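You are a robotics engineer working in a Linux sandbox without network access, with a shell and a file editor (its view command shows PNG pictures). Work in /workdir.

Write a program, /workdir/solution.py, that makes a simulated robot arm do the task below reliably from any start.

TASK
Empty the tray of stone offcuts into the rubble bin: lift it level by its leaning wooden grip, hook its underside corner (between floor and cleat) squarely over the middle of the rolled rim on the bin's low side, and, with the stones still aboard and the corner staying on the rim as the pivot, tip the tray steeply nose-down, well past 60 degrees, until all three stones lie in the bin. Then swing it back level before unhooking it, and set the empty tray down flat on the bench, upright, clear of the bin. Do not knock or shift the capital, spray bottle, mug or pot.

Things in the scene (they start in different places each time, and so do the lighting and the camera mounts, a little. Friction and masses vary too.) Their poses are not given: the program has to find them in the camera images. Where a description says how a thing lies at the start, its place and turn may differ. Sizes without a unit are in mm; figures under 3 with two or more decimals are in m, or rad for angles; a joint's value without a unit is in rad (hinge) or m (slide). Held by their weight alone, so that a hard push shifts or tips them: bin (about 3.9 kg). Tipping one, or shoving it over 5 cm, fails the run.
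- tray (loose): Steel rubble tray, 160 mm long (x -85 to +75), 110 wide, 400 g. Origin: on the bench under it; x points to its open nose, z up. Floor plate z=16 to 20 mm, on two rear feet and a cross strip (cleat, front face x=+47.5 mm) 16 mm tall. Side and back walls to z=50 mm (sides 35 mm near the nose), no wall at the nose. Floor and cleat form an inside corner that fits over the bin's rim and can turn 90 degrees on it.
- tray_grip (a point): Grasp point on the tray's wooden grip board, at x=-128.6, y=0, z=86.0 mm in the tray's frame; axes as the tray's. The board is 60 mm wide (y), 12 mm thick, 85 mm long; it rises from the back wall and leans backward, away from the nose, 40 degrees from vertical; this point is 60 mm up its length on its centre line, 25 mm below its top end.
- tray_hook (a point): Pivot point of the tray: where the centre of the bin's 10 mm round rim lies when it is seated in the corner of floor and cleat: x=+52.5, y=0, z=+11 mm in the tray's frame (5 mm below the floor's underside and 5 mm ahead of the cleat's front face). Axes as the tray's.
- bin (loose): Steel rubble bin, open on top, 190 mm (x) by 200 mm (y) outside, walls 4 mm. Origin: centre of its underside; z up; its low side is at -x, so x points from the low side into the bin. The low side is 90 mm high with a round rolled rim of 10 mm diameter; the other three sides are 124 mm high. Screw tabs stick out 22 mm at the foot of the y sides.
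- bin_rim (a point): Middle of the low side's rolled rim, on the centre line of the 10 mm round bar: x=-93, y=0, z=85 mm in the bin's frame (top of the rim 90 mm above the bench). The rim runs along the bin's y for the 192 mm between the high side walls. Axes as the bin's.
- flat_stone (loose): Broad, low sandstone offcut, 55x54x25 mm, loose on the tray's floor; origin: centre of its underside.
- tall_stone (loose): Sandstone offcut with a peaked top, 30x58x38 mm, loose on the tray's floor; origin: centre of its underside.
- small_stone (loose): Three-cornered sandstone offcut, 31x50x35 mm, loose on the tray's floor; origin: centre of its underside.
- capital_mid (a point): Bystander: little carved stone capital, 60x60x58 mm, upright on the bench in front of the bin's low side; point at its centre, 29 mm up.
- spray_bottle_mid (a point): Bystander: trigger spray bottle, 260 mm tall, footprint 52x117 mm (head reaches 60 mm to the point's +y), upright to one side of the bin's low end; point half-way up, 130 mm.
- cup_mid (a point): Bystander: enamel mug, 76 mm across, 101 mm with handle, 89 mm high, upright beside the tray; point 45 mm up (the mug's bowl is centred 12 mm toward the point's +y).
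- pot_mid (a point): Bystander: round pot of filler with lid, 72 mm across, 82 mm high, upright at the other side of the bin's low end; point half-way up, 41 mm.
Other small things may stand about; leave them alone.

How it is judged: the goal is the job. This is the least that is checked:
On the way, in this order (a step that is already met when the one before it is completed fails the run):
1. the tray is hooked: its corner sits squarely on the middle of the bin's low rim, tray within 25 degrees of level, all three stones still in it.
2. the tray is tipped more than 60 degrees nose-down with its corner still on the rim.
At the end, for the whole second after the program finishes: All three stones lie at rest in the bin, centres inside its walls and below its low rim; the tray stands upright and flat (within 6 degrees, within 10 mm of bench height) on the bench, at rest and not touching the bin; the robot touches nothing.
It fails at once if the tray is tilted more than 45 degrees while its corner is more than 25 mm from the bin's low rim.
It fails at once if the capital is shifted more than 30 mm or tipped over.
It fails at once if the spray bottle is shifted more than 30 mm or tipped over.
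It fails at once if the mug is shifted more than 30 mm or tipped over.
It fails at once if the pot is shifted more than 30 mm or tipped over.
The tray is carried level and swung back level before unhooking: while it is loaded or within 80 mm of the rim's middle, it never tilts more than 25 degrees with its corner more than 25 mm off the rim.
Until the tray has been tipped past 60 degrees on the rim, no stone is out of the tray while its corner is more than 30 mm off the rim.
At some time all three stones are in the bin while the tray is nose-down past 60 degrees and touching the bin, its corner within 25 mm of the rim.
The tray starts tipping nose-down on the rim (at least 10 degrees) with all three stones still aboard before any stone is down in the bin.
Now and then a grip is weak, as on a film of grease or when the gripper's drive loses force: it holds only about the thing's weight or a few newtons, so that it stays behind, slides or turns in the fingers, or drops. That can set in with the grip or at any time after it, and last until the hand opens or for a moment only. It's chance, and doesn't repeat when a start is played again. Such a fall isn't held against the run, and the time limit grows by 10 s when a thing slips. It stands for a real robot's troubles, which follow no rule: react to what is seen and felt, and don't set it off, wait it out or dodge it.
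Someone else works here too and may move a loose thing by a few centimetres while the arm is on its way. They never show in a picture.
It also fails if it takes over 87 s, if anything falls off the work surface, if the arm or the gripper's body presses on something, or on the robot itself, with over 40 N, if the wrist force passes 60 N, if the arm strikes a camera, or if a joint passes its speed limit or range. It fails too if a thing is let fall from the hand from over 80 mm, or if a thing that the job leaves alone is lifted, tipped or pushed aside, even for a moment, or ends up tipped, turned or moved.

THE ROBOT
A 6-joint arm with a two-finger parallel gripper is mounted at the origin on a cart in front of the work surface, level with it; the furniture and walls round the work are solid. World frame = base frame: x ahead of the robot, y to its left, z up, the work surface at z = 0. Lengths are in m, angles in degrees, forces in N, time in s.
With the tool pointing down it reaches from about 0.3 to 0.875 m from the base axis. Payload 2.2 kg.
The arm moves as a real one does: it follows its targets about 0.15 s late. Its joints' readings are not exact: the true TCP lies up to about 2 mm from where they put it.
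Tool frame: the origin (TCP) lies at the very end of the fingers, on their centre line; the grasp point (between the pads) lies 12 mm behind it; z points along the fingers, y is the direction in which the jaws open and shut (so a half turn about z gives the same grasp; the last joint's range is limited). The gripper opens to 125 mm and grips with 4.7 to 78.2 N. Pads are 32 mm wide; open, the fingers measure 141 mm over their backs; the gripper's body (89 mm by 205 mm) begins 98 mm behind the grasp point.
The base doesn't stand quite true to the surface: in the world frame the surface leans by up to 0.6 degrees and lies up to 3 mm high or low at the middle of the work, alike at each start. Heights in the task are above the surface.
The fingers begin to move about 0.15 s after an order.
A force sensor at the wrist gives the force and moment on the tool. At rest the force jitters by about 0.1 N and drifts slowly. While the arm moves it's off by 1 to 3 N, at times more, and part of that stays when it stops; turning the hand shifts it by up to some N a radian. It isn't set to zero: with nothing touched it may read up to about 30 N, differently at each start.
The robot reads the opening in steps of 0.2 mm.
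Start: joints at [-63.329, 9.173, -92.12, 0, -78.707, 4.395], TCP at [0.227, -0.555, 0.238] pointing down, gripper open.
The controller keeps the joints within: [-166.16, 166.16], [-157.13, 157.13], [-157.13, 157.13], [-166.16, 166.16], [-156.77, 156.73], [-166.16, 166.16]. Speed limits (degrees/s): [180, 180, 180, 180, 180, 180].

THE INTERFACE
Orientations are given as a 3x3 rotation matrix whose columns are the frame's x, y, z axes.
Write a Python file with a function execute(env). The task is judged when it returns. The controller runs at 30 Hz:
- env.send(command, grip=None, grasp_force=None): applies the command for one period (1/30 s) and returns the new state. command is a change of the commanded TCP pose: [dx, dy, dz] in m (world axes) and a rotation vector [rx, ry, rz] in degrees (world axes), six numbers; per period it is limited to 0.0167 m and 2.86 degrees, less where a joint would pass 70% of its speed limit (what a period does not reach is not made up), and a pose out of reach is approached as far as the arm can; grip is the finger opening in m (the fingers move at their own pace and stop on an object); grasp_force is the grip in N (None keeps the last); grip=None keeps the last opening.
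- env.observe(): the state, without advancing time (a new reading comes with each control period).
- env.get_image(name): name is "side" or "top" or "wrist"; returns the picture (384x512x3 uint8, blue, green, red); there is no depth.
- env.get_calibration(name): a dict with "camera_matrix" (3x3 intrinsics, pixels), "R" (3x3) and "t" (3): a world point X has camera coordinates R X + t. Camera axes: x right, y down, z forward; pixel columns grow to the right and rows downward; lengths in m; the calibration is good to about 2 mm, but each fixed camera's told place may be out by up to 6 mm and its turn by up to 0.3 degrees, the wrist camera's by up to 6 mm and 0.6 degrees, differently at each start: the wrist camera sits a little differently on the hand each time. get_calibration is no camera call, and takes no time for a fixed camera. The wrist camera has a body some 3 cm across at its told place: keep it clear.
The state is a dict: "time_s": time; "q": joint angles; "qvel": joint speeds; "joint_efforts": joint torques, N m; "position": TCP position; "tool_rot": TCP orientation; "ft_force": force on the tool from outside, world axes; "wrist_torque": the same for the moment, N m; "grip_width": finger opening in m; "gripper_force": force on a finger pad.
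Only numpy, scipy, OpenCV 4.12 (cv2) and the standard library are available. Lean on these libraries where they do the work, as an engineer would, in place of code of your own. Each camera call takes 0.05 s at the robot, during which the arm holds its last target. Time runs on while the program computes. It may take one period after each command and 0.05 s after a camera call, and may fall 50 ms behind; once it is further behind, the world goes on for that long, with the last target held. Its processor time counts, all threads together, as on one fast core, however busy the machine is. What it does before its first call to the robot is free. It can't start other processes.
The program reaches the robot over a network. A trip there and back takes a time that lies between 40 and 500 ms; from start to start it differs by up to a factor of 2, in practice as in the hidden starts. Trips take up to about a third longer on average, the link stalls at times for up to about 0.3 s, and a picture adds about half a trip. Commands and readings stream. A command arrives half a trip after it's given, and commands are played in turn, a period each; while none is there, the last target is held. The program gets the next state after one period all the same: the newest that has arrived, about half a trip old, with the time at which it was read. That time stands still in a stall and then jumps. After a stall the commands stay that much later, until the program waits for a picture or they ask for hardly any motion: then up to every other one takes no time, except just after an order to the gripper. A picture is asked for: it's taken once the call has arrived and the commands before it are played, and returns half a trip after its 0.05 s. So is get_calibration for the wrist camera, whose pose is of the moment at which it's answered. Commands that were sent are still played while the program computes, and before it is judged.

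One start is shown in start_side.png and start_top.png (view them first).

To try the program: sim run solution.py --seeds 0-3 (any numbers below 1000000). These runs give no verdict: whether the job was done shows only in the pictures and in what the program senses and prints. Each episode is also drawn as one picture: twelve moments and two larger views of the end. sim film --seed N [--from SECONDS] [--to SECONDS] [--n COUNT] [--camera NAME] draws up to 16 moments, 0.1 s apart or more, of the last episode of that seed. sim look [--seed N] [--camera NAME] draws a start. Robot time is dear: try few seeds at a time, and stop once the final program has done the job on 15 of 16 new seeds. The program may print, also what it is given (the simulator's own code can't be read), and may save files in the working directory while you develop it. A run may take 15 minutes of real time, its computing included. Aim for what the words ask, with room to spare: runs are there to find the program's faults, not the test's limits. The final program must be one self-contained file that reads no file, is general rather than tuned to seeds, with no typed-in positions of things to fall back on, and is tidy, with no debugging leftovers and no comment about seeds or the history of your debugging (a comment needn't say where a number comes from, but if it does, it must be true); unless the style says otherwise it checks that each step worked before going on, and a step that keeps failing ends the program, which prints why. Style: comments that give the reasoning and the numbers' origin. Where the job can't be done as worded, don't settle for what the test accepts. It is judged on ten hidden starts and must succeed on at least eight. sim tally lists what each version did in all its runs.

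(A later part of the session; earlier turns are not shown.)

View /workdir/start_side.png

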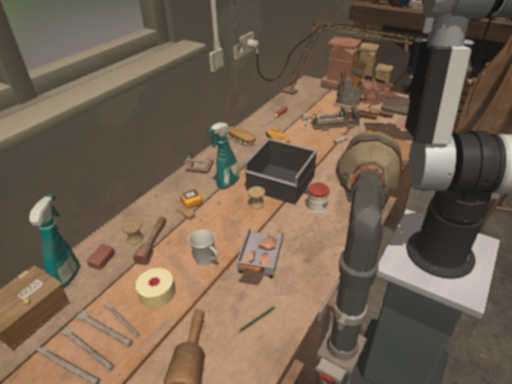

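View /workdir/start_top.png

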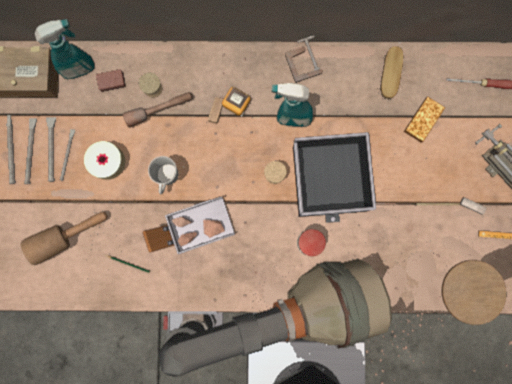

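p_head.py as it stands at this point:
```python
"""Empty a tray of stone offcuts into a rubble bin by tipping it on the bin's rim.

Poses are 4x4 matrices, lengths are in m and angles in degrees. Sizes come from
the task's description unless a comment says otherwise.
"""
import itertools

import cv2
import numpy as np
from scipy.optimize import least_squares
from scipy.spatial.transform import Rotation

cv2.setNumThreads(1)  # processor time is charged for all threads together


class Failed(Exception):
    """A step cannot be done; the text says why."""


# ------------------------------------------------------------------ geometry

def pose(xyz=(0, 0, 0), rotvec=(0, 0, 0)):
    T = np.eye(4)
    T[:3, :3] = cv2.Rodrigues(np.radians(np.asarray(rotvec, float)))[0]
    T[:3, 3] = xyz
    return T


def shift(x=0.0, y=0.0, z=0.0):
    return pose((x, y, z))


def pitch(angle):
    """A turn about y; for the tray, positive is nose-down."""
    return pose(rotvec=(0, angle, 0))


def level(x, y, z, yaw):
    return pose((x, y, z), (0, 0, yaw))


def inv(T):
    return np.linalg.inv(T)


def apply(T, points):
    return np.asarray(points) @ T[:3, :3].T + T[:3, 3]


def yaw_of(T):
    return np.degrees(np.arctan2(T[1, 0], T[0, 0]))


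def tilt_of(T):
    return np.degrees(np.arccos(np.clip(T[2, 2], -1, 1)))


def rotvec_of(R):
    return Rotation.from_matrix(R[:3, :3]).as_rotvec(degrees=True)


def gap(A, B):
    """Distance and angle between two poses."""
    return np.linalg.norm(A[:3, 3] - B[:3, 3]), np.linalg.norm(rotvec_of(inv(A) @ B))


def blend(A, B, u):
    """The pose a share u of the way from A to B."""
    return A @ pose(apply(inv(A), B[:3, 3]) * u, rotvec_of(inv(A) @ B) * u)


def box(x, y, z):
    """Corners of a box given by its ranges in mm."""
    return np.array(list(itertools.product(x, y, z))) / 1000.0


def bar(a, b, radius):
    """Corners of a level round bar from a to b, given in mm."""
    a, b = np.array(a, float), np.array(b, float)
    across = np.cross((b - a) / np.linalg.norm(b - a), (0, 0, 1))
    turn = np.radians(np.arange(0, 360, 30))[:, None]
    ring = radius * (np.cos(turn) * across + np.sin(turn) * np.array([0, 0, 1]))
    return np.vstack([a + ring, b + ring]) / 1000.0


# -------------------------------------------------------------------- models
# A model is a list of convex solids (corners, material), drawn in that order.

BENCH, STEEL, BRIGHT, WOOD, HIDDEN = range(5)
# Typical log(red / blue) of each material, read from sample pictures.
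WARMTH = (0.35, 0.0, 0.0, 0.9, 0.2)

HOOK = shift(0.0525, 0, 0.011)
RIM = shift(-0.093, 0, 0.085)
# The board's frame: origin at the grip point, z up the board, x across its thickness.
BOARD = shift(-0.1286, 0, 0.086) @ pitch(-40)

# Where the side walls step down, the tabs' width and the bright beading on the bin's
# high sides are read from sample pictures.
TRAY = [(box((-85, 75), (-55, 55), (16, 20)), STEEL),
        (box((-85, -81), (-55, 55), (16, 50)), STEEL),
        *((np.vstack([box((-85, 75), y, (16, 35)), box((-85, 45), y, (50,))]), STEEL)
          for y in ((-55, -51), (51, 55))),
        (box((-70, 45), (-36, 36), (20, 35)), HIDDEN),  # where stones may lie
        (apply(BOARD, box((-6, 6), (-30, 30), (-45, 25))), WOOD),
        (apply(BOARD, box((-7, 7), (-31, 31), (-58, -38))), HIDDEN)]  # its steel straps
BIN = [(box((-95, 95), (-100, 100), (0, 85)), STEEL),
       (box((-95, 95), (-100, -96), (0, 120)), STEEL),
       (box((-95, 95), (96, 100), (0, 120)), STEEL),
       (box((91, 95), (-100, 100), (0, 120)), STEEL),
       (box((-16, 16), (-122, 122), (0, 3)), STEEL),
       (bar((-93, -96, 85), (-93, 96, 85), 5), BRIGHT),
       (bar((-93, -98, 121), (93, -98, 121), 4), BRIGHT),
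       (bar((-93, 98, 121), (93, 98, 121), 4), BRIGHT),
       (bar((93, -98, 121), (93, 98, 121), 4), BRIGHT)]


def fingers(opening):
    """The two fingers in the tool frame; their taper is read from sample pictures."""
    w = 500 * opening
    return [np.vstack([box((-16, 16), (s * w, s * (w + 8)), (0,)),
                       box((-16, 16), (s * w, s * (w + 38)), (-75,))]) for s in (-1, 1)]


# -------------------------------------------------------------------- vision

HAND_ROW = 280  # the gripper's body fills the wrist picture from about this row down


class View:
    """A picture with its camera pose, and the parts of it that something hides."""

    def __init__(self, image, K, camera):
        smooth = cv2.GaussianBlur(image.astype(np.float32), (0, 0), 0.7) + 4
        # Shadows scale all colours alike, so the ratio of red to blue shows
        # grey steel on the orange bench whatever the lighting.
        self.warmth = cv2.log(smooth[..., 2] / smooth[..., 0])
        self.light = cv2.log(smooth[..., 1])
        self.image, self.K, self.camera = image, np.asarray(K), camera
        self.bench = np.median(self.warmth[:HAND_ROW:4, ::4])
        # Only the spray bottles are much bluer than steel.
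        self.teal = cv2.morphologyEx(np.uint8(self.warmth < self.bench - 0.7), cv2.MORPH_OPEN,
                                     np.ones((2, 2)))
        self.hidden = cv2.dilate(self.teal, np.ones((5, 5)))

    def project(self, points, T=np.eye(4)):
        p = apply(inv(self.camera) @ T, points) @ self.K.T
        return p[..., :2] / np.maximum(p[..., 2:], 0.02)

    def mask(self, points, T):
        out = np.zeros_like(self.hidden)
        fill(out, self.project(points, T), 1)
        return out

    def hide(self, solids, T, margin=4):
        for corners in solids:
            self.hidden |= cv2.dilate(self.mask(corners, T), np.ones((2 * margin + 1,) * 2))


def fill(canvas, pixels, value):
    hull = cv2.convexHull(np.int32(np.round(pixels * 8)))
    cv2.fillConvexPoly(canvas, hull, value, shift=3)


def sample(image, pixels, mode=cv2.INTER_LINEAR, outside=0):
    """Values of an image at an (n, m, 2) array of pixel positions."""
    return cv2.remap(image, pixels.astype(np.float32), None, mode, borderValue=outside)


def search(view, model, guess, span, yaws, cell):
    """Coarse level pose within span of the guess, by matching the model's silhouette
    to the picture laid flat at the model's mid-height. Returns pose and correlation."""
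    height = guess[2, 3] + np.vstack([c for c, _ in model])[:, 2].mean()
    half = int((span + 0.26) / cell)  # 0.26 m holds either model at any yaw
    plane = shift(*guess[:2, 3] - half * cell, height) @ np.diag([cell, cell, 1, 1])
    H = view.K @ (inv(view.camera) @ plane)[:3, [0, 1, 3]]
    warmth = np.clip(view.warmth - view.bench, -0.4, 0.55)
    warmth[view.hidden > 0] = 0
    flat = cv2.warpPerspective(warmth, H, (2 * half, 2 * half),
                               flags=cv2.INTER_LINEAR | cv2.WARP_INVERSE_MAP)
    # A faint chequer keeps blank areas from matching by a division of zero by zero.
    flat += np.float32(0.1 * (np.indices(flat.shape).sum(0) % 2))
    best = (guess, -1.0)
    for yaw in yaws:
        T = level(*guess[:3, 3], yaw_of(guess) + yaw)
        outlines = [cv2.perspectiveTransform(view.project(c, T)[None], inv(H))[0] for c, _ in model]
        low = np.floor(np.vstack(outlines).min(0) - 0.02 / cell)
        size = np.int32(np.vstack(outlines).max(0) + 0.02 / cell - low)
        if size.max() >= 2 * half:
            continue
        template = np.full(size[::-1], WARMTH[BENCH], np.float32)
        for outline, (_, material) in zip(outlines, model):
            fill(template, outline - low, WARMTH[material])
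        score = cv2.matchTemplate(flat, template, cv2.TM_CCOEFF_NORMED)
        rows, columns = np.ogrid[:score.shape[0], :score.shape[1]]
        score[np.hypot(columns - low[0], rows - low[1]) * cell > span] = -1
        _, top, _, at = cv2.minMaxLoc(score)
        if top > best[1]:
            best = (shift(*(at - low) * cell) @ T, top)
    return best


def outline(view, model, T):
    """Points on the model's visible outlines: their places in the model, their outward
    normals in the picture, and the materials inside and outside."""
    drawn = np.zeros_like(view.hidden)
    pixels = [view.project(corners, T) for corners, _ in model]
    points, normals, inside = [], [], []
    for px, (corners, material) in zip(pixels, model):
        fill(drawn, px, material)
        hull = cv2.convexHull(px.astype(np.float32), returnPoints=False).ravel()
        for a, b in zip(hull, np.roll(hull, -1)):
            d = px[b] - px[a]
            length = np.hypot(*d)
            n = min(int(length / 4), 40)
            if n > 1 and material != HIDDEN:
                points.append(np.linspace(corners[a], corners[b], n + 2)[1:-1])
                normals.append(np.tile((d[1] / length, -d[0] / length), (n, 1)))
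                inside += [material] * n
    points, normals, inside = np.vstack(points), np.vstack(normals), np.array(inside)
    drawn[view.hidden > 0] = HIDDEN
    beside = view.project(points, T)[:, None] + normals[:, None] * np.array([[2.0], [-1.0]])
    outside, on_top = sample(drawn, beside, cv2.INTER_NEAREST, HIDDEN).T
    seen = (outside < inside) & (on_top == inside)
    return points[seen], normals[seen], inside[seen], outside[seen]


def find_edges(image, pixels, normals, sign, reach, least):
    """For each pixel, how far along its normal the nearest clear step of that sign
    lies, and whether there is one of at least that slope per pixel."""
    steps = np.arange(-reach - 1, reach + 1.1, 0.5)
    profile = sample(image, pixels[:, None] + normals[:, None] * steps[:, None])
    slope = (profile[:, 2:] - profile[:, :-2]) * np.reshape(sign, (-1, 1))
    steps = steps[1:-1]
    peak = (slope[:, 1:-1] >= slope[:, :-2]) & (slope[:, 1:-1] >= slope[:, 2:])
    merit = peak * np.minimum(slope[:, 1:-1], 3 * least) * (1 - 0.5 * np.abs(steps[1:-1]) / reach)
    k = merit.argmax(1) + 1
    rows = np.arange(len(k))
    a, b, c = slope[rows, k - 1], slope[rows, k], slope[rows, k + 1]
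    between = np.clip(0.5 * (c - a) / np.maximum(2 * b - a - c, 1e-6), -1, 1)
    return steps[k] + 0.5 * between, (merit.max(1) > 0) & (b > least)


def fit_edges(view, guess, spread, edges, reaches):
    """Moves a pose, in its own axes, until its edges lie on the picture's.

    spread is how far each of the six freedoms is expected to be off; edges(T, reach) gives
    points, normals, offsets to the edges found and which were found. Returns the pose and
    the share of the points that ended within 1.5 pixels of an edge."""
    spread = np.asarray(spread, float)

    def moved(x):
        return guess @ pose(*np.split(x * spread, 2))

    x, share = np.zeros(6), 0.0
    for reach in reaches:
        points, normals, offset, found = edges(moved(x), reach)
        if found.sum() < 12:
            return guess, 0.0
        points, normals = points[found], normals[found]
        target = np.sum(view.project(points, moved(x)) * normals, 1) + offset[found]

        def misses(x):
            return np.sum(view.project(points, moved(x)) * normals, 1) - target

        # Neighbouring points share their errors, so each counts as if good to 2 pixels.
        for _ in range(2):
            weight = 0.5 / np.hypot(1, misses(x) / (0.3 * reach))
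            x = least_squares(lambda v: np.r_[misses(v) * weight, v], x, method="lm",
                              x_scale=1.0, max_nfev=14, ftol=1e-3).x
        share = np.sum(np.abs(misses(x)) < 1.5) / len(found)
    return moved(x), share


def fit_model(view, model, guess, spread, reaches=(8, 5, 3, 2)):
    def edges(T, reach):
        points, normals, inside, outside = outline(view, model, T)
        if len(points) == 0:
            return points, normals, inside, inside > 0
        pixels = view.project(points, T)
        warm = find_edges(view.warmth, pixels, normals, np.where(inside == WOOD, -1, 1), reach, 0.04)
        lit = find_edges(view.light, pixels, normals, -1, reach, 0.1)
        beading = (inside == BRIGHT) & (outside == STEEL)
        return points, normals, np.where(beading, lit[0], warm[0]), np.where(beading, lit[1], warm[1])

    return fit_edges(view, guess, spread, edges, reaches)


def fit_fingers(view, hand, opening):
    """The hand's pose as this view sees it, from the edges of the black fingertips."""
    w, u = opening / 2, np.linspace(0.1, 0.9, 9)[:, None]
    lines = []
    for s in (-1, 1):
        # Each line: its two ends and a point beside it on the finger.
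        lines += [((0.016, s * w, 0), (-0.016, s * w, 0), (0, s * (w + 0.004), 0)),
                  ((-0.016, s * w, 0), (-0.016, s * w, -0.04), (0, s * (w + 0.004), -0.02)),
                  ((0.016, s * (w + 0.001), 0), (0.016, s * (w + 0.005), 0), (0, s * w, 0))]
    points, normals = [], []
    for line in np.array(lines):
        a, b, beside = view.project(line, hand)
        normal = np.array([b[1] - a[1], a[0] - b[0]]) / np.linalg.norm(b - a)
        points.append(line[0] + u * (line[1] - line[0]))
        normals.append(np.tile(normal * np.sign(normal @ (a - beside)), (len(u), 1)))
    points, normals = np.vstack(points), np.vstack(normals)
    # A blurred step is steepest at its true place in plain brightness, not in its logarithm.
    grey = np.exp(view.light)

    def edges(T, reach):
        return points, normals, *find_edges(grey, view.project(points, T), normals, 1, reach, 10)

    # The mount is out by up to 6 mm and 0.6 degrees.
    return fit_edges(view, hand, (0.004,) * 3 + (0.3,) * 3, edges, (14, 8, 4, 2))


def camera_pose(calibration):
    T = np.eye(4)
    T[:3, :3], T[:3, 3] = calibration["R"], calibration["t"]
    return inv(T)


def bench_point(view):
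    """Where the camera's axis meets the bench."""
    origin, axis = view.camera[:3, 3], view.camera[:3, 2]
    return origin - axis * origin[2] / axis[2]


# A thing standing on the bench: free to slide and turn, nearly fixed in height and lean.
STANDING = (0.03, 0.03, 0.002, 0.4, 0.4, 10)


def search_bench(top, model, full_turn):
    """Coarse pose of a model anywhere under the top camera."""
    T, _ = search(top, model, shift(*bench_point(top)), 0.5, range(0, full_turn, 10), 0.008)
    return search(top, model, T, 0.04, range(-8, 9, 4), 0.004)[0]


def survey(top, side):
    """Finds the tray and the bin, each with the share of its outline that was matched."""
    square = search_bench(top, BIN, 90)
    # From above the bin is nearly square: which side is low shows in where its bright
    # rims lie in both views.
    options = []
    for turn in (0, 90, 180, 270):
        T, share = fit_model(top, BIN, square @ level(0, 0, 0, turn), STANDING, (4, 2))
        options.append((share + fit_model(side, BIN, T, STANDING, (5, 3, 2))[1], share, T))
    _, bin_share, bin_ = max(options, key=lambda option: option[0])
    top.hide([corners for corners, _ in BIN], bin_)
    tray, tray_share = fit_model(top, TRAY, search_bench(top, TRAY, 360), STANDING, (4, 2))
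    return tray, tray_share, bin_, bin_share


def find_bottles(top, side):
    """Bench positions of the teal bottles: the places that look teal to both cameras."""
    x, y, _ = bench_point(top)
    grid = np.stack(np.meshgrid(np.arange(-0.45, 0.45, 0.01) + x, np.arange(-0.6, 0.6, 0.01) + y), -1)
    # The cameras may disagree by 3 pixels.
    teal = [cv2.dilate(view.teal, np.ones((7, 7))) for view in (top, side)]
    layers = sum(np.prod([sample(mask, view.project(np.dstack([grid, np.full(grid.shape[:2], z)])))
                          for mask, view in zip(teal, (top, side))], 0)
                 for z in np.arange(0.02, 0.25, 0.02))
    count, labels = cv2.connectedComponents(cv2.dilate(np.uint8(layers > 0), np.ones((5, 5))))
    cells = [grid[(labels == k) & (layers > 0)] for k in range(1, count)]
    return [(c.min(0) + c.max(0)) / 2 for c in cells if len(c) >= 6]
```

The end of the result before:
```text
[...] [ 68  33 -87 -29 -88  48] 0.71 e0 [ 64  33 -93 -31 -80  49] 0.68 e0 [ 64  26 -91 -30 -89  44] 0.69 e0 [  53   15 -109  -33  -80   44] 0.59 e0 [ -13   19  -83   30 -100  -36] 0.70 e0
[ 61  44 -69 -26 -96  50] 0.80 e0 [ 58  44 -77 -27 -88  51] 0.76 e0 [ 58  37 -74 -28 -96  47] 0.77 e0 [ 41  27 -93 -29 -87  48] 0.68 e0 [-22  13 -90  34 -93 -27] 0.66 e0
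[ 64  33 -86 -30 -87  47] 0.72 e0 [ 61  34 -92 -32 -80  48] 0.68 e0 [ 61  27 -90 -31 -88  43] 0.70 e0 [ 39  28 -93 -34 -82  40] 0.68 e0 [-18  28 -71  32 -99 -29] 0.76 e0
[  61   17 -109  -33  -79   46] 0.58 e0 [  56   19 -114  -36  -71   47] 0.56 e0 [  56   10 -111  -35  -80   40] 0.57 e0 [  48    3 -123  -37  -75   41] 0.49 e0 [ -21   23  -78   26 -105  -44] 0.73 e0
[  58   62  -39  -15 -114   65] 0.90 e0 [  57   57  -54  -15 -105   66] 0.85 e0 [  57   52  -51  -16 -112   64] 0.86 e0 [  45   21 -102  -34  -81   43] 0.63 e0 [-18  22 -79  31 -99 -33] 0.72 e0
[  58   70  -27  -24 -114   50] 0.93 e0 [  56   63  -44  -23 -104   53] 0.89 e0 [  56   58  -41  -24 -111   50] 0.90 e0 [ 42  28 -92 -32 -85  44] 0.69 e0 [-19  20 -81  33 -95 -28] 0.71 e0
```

```bash
cd /workdir; python3 - <<'E'
s=open('p_head.py').read()
s=s.replace("""        T, share = fit_model(top, BIN, square @ level(0, 0, 0, turn), STANDING, (4, 2))
""","""        T, _ = search(top, BIN, square @ level(0, 0, 0, turn), 0.03, range(-4, 5, 2), 0.004)
        T, share = fit_model(top, BIN, T, STANDING, (4, 2))
""")
open('p_head.py','w').write(s)
E
cat > p_body.py <<'E'


# ----------------------------------------------------------------------- arm

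RATE = 30


class Arm:
    """Streams smooth motions and keeps track of the commanded pose."""

    def __init__(self, env):
        self.env = env
        self.state = env.observe()
        self.target = self.hand
        self.watch = None

    @property
    def hand(self):
        T = shift(*self.state["position"])
        T[:3, :3] = self.state["tool_rot"]
        return T

    @property
    def time(self):
        return self.state["time_s"]

    def step(self, T, **gripper):
        command = np.r_[T[:3, 3] - self.target[:3, 3], rotvec_of(T @ inv(self.target))]
        self.state = self.env.send(command, **gripper)
        self.target = T
        if self.watch:
            self.watch()

    def hold(self, seconds, **gripper):
        self.step(self.target, **gripper)
        for _ in range(int(seconds * RATE)):
            self.step(self.target)

    def move(self, *poses, speed=0.25, turn=45, frame=np.eye(4)):
        way = [T @ frame for T in (self.target, *poses)]
        legs = [max(d / speed, a / turn, 1e-3) for d, a in map(gap, way, way[1:])]
        marks = np.r_[0, np.cumsum(legs)]
        n = int((marks[-1] + 0.6) * RATE)
        for u in ease(n):
            at = np.interp(u * marks[-1], marks, np.arange(len(way)))
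            k = min(int(at), len(legs) - 1)
            A, B = way[k], way[k + 1]
            self.step(blend(A, B, at - k) @ inv(frame))

    def wrench(self, seconds=0.2):
        r = []
        for _ in range(int(seconds * RATE)):
            self.step(self.target)
            r.append(np.r_[self.state["ft_force"], self.state["wrist_torque"]])
        return np.mean(r, 0)


def ease(n, ramp=0.6):
    t = (np.arange(n) + 0.5) / RATE
    r = min(ramp, n / RATE / 2)
    v = np.sin(np.pi / 2 * np.minimum(1, np.minimum(t, t[::-1]) / r)) ** 2
    return np.cumsum(v) / v.sum()


ALONG_BOARD = np.array([[0, 1, 0, 0], [1, 0, 0, 0], [0, 0, -1, 0], [0, 0, 0, 1.0]])
TRAY_ON_BOARD = [(apply(inv(BOARD), c), m) for c, m in TRAY]


def execute(env):
    arm = Arm(env)
    V = {}
    for n in ("top", "side"):
        c = env.get_calibration(n)
        V[n] = View(env.get_image(n), c["camera_matrix"], camera_pose(c))
    c = env.get_calibration("wrist")
    arm.state = env.observe()
    K = c["camera_matrix"]
    mount = inv(arm.hand) @ camera_pose(c)
    tray, a, bin_, b = survey(V["top"], V["side"])
    print(ps(tray), a, ps(bin_), b, find_bottles(V["top"], V["side"]))

    def look(cal=False):
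        nonlocal mount
        arm.hold(0.4)
        im = env.get_image("wrist")
        arm.state = env.observe()
        v = View(im, K, arm.hand @ mount)
        if cal:
            H, q = fit_fingers(v, arm.hand, arm.state["grip_width"])
            print("fingers", ps(inv(arm.hand) @ H), q)
            mount = inv(H) @ v.camera
            v.camera = arm.hand @ mount
        v.hide(fingers(arm.state["grip_width"]), arm.hand)
        v.hidden[HAND_ROW:] = 1
        return v

    def locate(v, M, g):
        T, s = search(v, M, g, 0.06, range(-20, 21, 5), 0.004)
        T, q = fit_model(v, M, T, STANDING)
        print("%.1f" % arm.time, "bin" if M is BIN else "tray", ps(T), "%.2f %.2f" % (s, q))
        return T

    def inhand(v, held):
        T, q = fit_model(v, TRAY_ON_BOARD, arm.hand @ held @ BOARD, (0.001, 0.008, 0.008, 5, 1, 1))
        T = T @ inv(BOARD)
        print("%.1f" % arm.time, "inhand", ps(inv(held) @ inv(arm.hand) @ T), "%.2f" % q, ps(T))
        return inv(arm.hand) @ T

    over = bin_ @ shift(-0.02, -0.04, 0.32) @ ALONG_BOARD
    via = blend(arm.target, over, 0.4)
    via[2, 3] = 0.32
    via[:2, 3] *= 0.6 / np.linalg.norm(via[:2, 3])
    arm.move(via, over, speed=0.35)
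    v = look(True)
    arm.hold(0.2)
    arm.target = arm.hand
    bin_ = locate(v, BIN, bin_)
    G = BOARD @ shift(z=-0.022) @ ALONG_BOARD
    view = tray @ shift(-0.1, -0.03, 0.19) @ pitch(-15) @ ALONG_BOARD
    arm.move(shift(z=0.13) @ view, view, speed=0.3)
    tray = locate(look(), TRAY, tray)
    arm.hold(0, grip=0.05)
    arm.move(tray @ G @ shift(z=-0.065))
    tray = locate(look(), TRAY, tray)
    arm.move(tray @ G @ shift(z=-0.05), tray @ G, speed=0.08)
    tray = locate(look(), TRAY, tray)
    arm.hold(1.2, grip=0.0, grasp_force=70)
    print("closed", arm.state["grip_width"], arm.state["gripper_force"], arm.wrench())
    held = inv(G)
    inhand(look(), held)
    arm.move(shift(z=0.02) @ tray @ G, speed=0.05)
    held2 = inhand(look(), held)
    arm.move(shift(z=0.1) @ tray @ G, speed=0.12)
    seat = bin_ @ RIM @ inv(HOOK)
    arm.move(seat @ shift(-0.06, 0, 0.026) @ G, speed=0.12, frame=held)
    v = look()
    held2 = inhand(v, held)
    v.hide([c for c, _ in TRAY], arm.hand @ held2)
    bin_ = locate(v, BIN, bin_)
    held = held2
    G = inv(held)
    seat = bin_ @ RIM @ inv(HOOK)
    arm.move(seat @ shift(-0.01, 0, 0.015) @ G, seat @ shift(-0.01, 0, 0.006) @ G, speed=0.08)
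    arm.hold(0.8)
    for d in ((0, 0, -1.0), (1.0, 0, 0)):
        d = seat[:3, :3] @ d
        f0 = arm.wrench()[:3]
        for i in range(150):
            arm.step(shift(*d * 0.005 / RATE) @ arm.target)
            if -(arm.state["ft_force"] - f0) @ d > 3:
                break
        touch = arm.hand
        print("%.1f" % arm.time, "touch", ps(inv(seat) @ touch @ held), ps(inv(seat) @ arm.target @ held))
        arm.hold(0.8)
        print(arm.wrench()[:3] - f0)
        arm.move(touch)
        arm.hold(0.6)
        print(arm.wrench()[:3] - f0)
    pivot = arm.target @ held @ HOOK
    print("%.1f tip" % arm.time)
    for u in ease(200):
        arm.step(pivot @ pitch(76 * u) @ inv(HOOK) @ G)
    arm.hold(1)
    inhand(look(), held)
    for u in ease(150):
        arm.step(pivot @ pitch(76 * (1 - u)) @ inv(HOOK) @ G)
    inhand(look(), held)
    arm.move(seat @ shift(-0.008, 0, 0.02) @ G, seat @ shift(-0.06, 0, 0.026) @ G, speed=0.08)
    inhand(look(), held)
    arm.move(shift(z=0.1) @ tray @ G, speed=0.15, frame=held)
    arm.move(shift(z=0.005) @ tray @ G, speed=0.12)
    arm.hold(0.8)
    f0 = arm.wrench()[:3]
    for i in range(90):
        arm.step(shift(z=-0.005 / RATE) @ arm.target)
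        if (arm.state["ft_force"] - f0)[2] > 3:
            break
    print("%.1f" % arm.time, "down", ps(arm.hand @ held))
    arm.hold(0.8, grip=0.05)
    arm.move(arm.target @ shift(z=-0.065), speed=0.1)
    locate(look(), TRAY, tray)
E
cat > dbg.py <<'E'

_execute=execute
def execute(env):
    import pickle,os,traceback
    np.set_printoptions(precision=3,suppress=True,linewidth=170)
    log=[];shots=[]
    class W:
        def send(s,c,**k): r=env.send(c,**k); log.append((np.array(c),k,r)); return r
        def observe(s): return env.observe()
        def get_calibration(s,n): return env.get_calibration(n)
        def get_image(s,n):
            im=env.get_image(n); shots.append((n,im,env.observe(),env.get_calibration(n) if n!='wrist' else None)); return im
    try: _execute(W())
    except Exception: print(traceback.format_exc())
    name='r%06d'%(abs(env.get_calibration('top')['t'][0])*1e6); print('log',name)
    pickle.dump((log,shots),open('/workdir/d/%s.pkl'%name,'wb'))
E
cat p_head.py p_body.py dv.py dbg.py > test.py; sim run test.py --seeds 0
```

```text
seed 0: ran (58.33 s, 0.36 s of it while the program computed)
  peaks (forces smoothed over 0.04 s; joint_speed as a share of its limit): {'wrist_N': 9.03, 'joint_speed': 0.28}
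  printed:
    [486.7 337.1 0.1 | -0.0 0.0 -75.6] 0.7530864197530864 [608.1 -10.9 -0.3 | 0.1 -0.0 -95.4] 0.9814814814814815 [array([0.79, 0.06]), array([0.945, 0.65 ])]
    fingers [-2.7 1.0 -3.0 | 0.0 -0.0 -0.1] 0.9074074074074074
    4.9 bin [605.2 -9.2 -1.6 | 0.1 0.1 -95.0] 0.88 1.00
    8.2 tray [484.0 339.8 -0.1 | 0.1 0.2 -75.2] 0.72 0.72
    10.2 tray [483.1 336.6 -1.0 | -0.0 0.5 -75.5] 0.47 0.93
    12.4 tray [483.5 335.5 -1.6 | 0.0 0.5 -75.4] 0.43 0.85
    closed 0.011819999999999999 69.99945759773254 [ -4.19    0.565 -14.152   1.021   0.48   -0.104]
    14.7 inhand [-2.3 0.3 1.4 | 0.1 0.4 0.0] 0.91 [482.9 338.7 0.8 | 0.0 0.8 -75.4]
    16.5 inhand [-2.0 0.2 0.1 | -0.2 0.6 -0.1] 0.91 [483.2 337.5 18.4 | -0.2 1.0 -75.4]
    20.8 inhand [-2.7 0.3 2.2 | -0.1 0.2 0.1] 0.38 [623.6 198.3 100.8 | -0.0 0.3 -94.9]
    20.8 bin [604.9 -11.0 -3.7 | 0.0 0.5 -95.1] 0.71 0.98
    24.5 touch [-9.7 0.1 2.6 | 0.0 -0.1 0.0] [-10.0 -0.0 -0.3 | 0.0 0.0 0.0]
    [0.409 1.397 9.859]
    [ 0.877  1.744 11.404]
    29.6 touch [-0.9 0.3 2.6 | 0.1 0.0 0.0] [2.3 0.1 2.6 | 0.0 -0.1 0.0]
    [-0.679  8.101 -2.678]
    [-2.134  5.296 -4.01 ]
    32.1 tip
    40.6 inhand [0.3 -1.2 0.1 | -0.1 -0.1 -0.1] 0.52 [613.8 104.6 132.7 | -0.2 76.4 -95.1]
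    46.4 inhand [0.6 -0.8 -0.7 | -0.1 0.0 -0.2] 0.38 [617.4 133.9 73.4 | 0.0 0.6 -95.3]
    48.7 inhand [-0.4 -0.3 -0.4 | 0.4 0.2 -0.0] 0.47 [622.8 193.2 97.6 | 0.4 0.7 -95.1]
    53.9 down [483.6 335.4 2.1 | 0.1 0.4 -75.4]
    56.8 tray [483.4 332.0 -2.3 | -0.0 0.4 -75.5] 0.52 0.91
    log r148533
seed 0 drawn, picture: /workdir/pics/film_4_0.png
1 run
```

View /workdir/pics/film_4_0.png

```bash
cd /workdir; cat > pl.py <<'E'
import sys,pickle,numpy as np,cv2
from scipy.spatial.transform import Rotation as Rot
log,shots=pickle.load(open('d/%s.pkl'%sys.argv[1],'rb'))
t0,t1=(float(sys.argv[2]),float(sys.argv[3])) if len(sys.argv)>2 else (0,200)
S=[l[2] for l in log];t=np.array([s['time_s'] for s in S]);g=lambda k:np.array([s[k] for s in S]).reshape(len(S),-1)
R=np.array([s['tool_rot'] for s in S])
pit=np.degrees(np.arccos(-R[:,2,2]))[:,None]
Ft=np.einsum('nji,nj->ni',R,g('ft_force'));Mt=np.einsum('nji,nj->ni',R,g('wrist_torque'))
P=[('z',g('position')[:,2:]*1e3),('pitch',pit),('F',g('ft_force')),('Mtool',Mt),('w',np.minimum(g('grip_width'),.02)*1e3),('gf',g('gripper_force'))]
m=(t>=t0)&(t<=t1);t=t[m];W=1800;ims=[]
for n,y in P:
    H=380 if y.shape[1]>1 else 130
    y=y[m];im=np.full((H,W,3),255,'u1');lo,hi=y.min(),y.max()+1e-3;X=lambda t_:(t_-t[0])/(t[-1]-t[0])*(W-70)+60
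    for v in np.linspace(lo,hi,9 if H>200 else 4):
        r=int(H-12-(v-lo)/(hi-lo)*(H-24));cv2.line(im,(60,r),(W,r),(220,)*3);cv2.putText(im,'%.2f'%v,(0,r+4),0,.4,(0,0,0))
    for v in np.arange(np.ceil(t[0]),t[-1],2 if t[-1]-t[0]>30 else 1):
        cv2.line(im,(int(X(v)),0),(int(X(v)),H),(220,)*3);cv2.putText(im,'%d'%v,(int(X(v)),H-2),0,.4,(0,0,0))
    for k in range(y.shape[1]): cv2.polylines(im,[np.int32(np.c_[X(t),H-12-(y[:,k]-lo)/(hi-lo)*(H-24)])],False,[(0,0,255),(0,150,0),(255,0,0)][k])
    cv2.putText(im,n,(70,16),0,.6,(0,0,0));ims.append(im)
cv2.imwrite('m.png',np.vstack(ims))
I=[]
for s in shots:
    im=s[1].copy();cv2.putText(im,'%.1f'%s[2]['time_s'],(5,375),0,.8,(0,255,255),2)
    if t0<=s[2]['time_s']<=t1:I.append(im)
while len(I)%4 or not I:I.append(shots[0][1]*0)
cv2.imwrite('m2.png',np.vstack([np.hstack(I[i:i+4]) for i in range(0,len(I),4)]))
E
python3 pl.py r148533 12 60
```

View /workdir/m.png

View /workdir/m2.png

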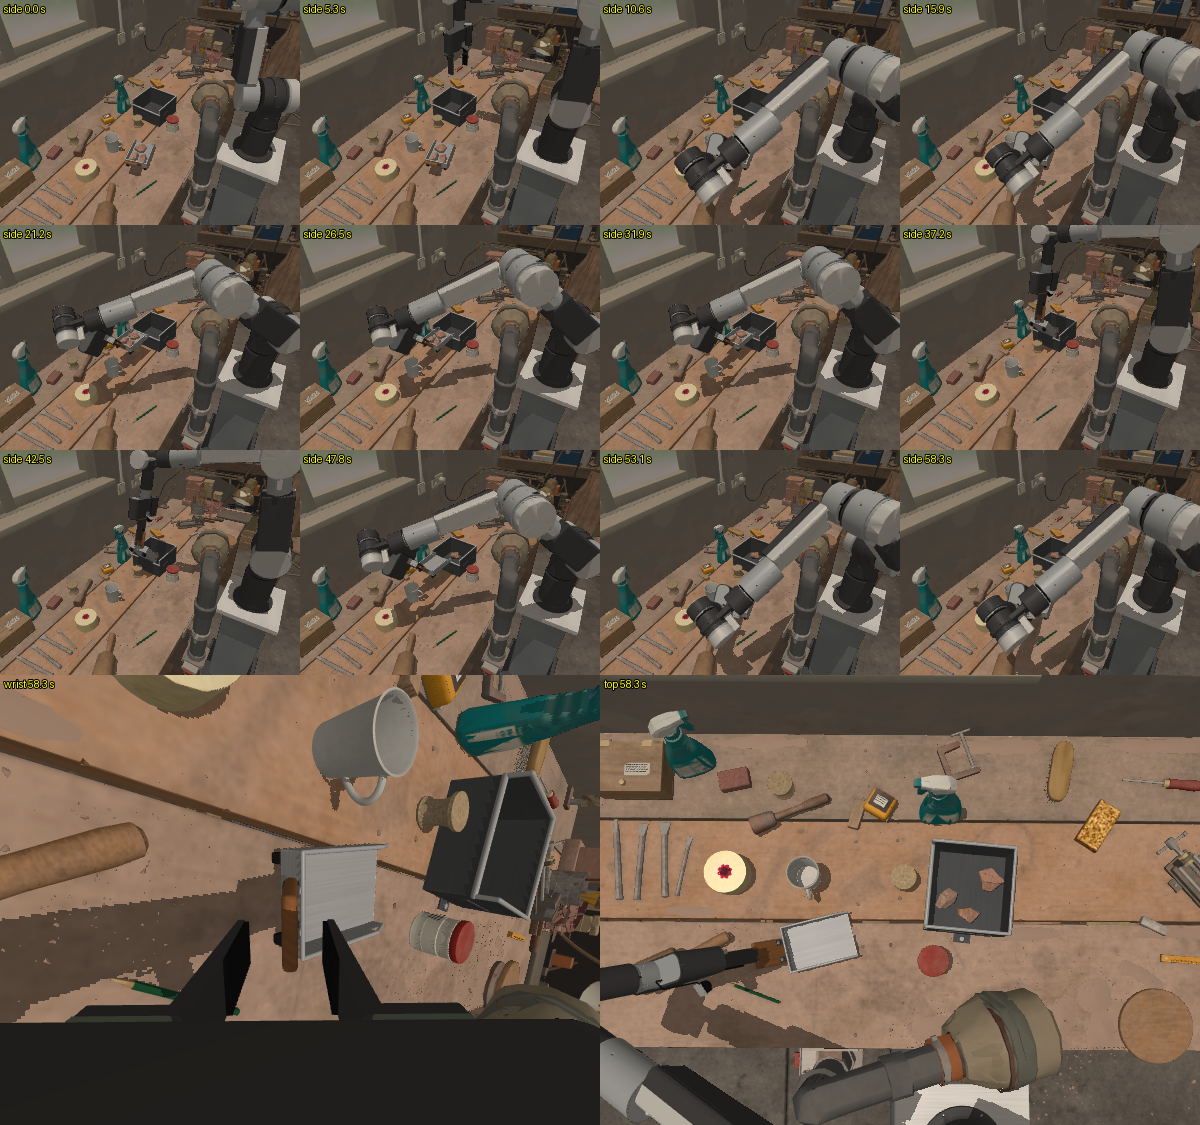

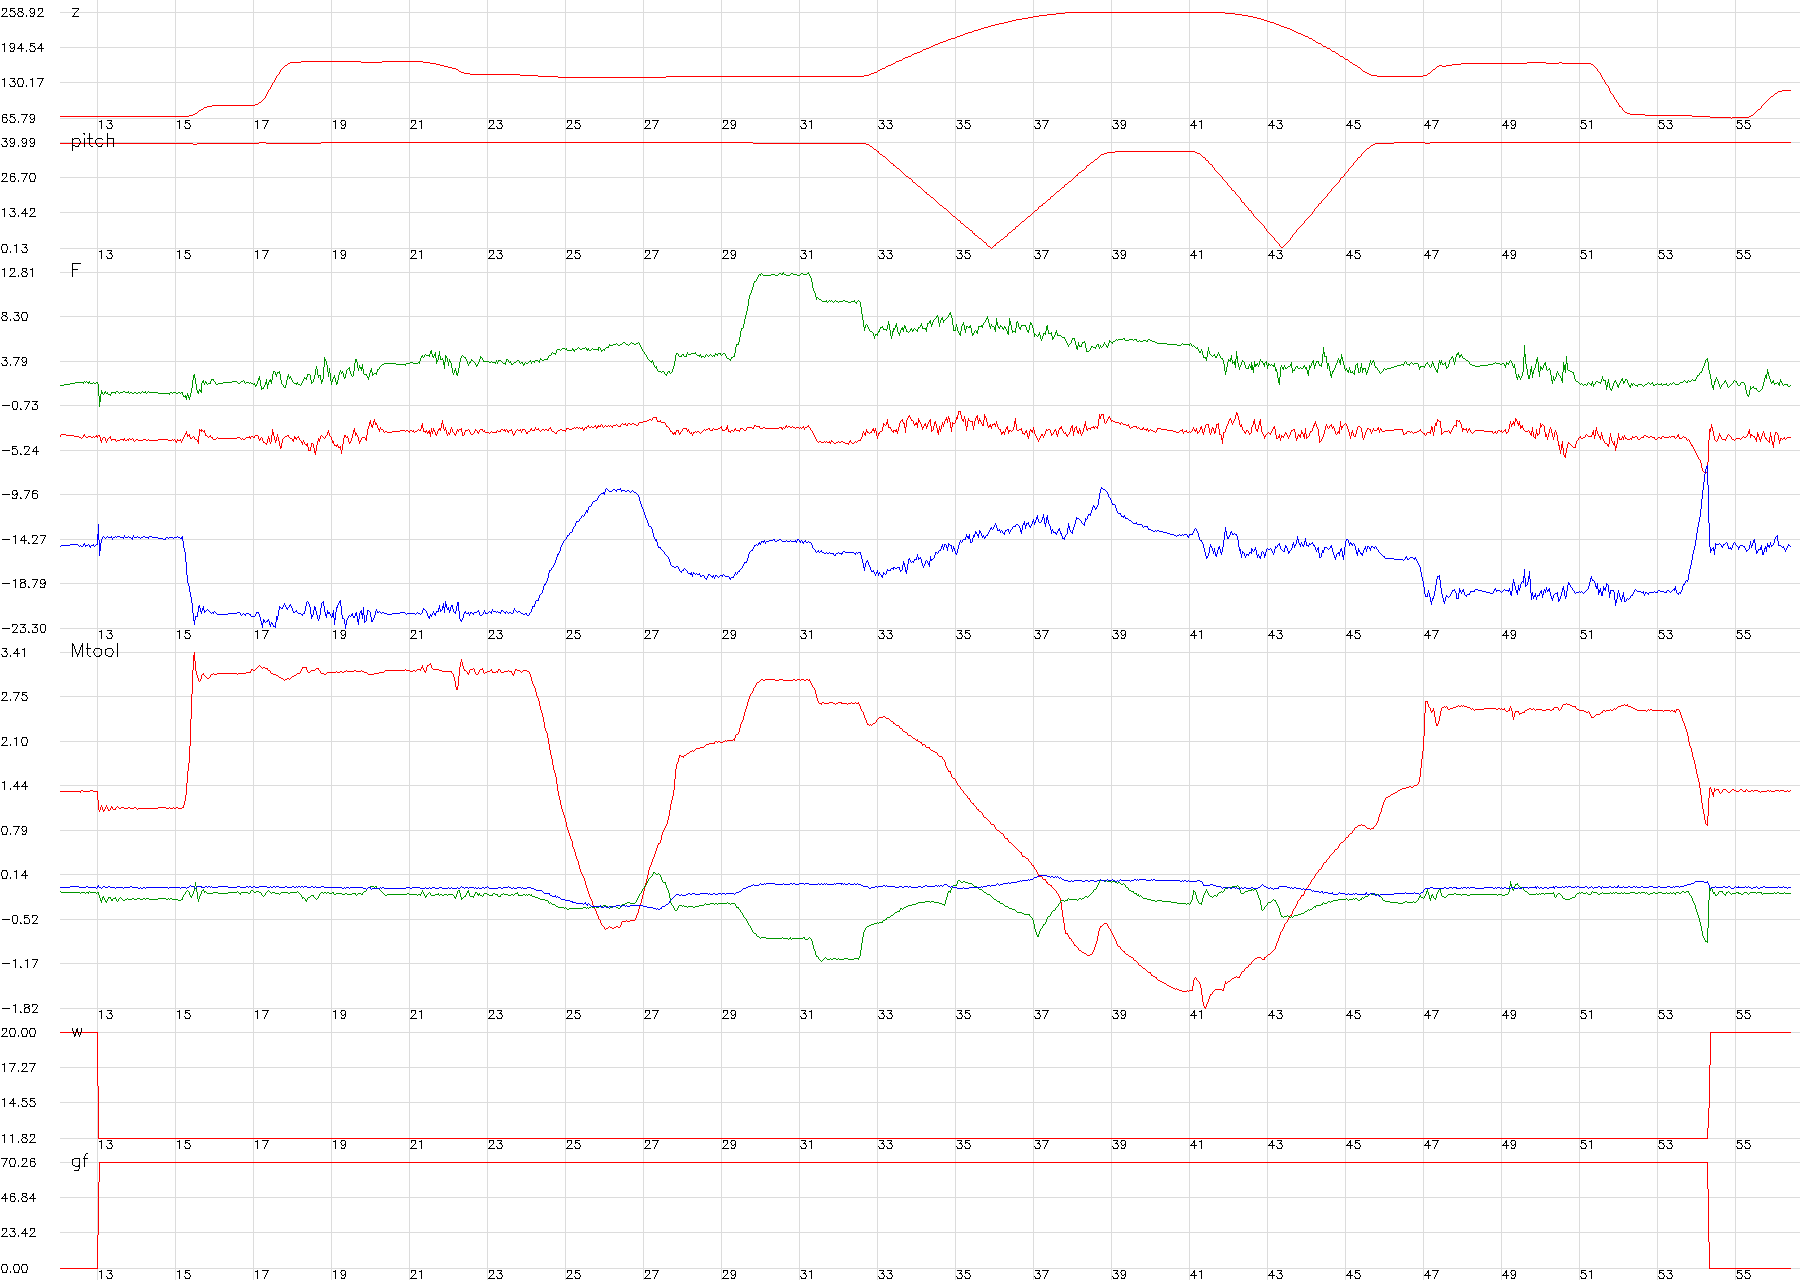

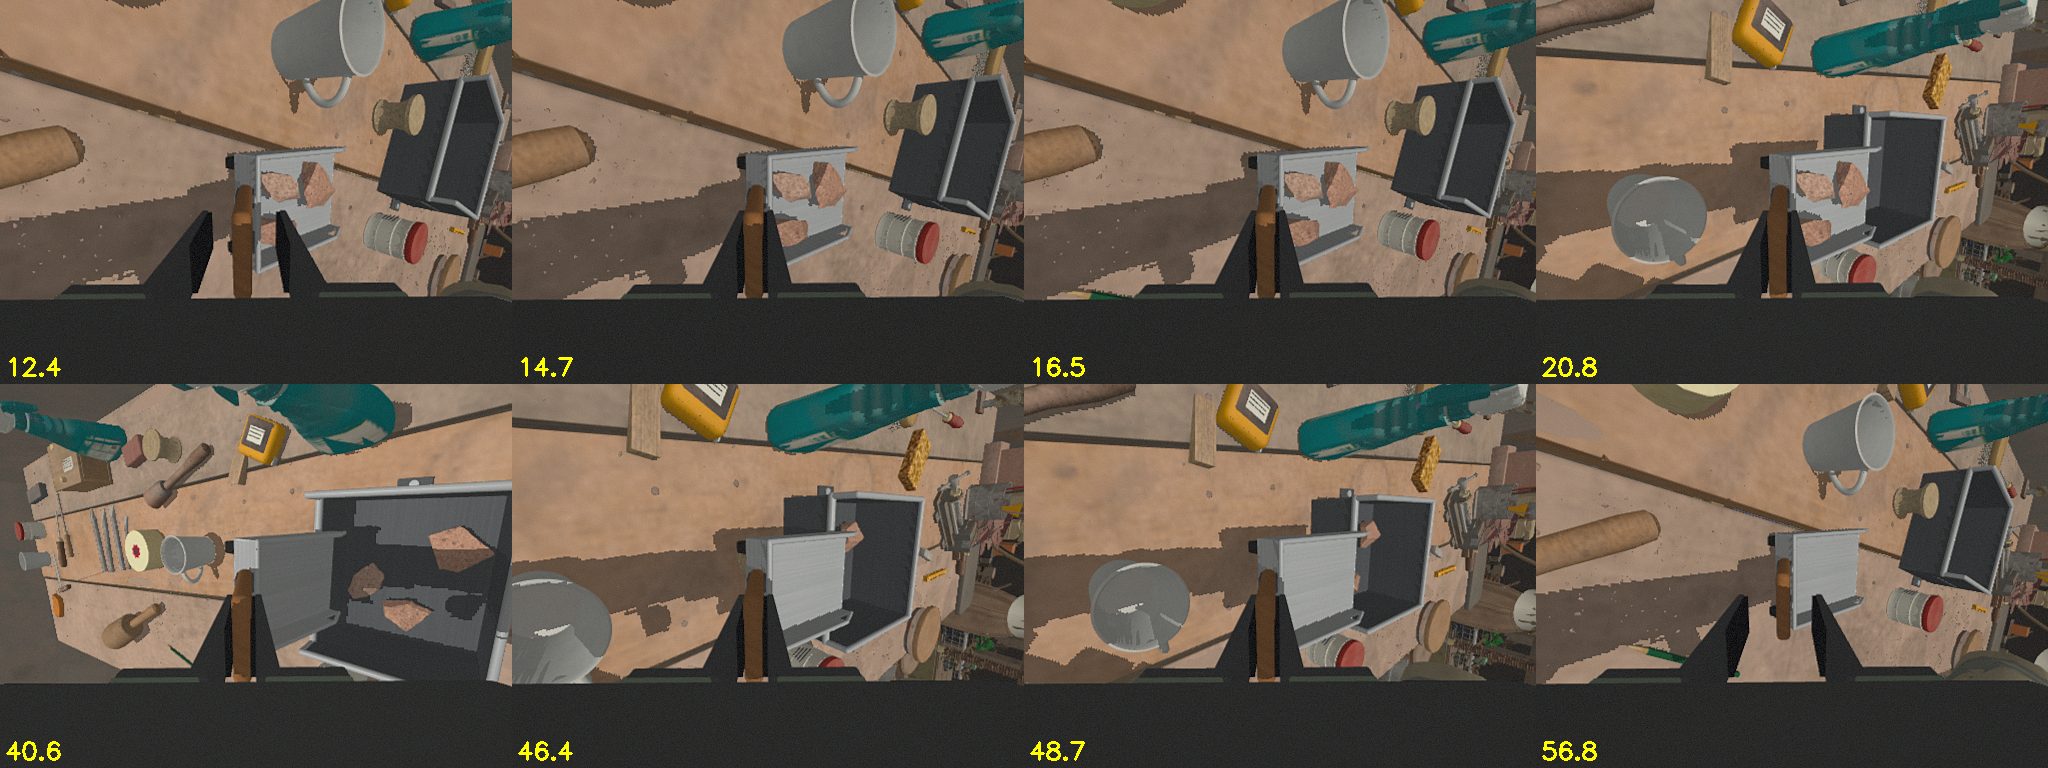

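```bash
cd /workdir; cat > t4.py <<'E'
import pickle,glob,numpy as np
np.set_printoptions(precision=2,suppress=True,linewidth=170)
for f in sorted(glob.glob('d/q_*'))+['d/r148533.pkl']:
    log=pickle.load(open(f,'rb'))[0];S=[l[2] for l in log if 'q_' in f or l[2]['time_s']<12.4]
    F=np.array([s['ft_force'] for s in S]);R=np.array([s['tool_rot'] for s in S]);q=np.array([s['q'] for s in S])
    for nm,A in (('rot',np.concatenate([np.tile(np.eye(3),(len(S),1,1)),R],2)),('rot z',np.concatenate([np.tile(np.eye(3)[:,2:],(len(S),1,1)),R],2))):
        x=np.linalg.lstsq(A.reshape(-1,A.shape[2]),F.ravel(),rcond=None)[0];r=F-A@x
        n=len(r)//20*20
        print(f,nm,x,r.std(0),r[:n].reshape(-1,20,3).mean(1).std(0))
E
python3 t4.py
```

```text
d/q_142952.pkl rot [-1.66 -2.9  -7.21  4.34 -0.92 -3.8 ] [0.73 0.73 0.77] [0.36 0.42 0.34]
d/q_142952.pkl rot z [-7.63  3.48  1.94 -3.55] [1.16 1.05 1.05] [0.97 0.87 0.74]
d/q_146868.pkl rot [-5.85  1.33 -5.12  0.78  3.29 -2.1 ] [0.67 0.68 0.75] [0.17 0.31 0.34]
d/q_146868.pkl rot z [-10.01  -4.67   4.57  -7.1 ] [0.97 1.78 0.76] [0.7  1.7  0.34]
d/r148533.pkl rot [  2.18   0.36 -12.13  -5.74  -3.78   0.51] [0.77 0.89 0.89] [0.24 0.51 0.36]
d/r148533.pkl rot z [-10.06  -3.83  -4.75   2.5 ] [0.75 1.15 0.9 ] [0.18 0.92 0.4 ]
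```

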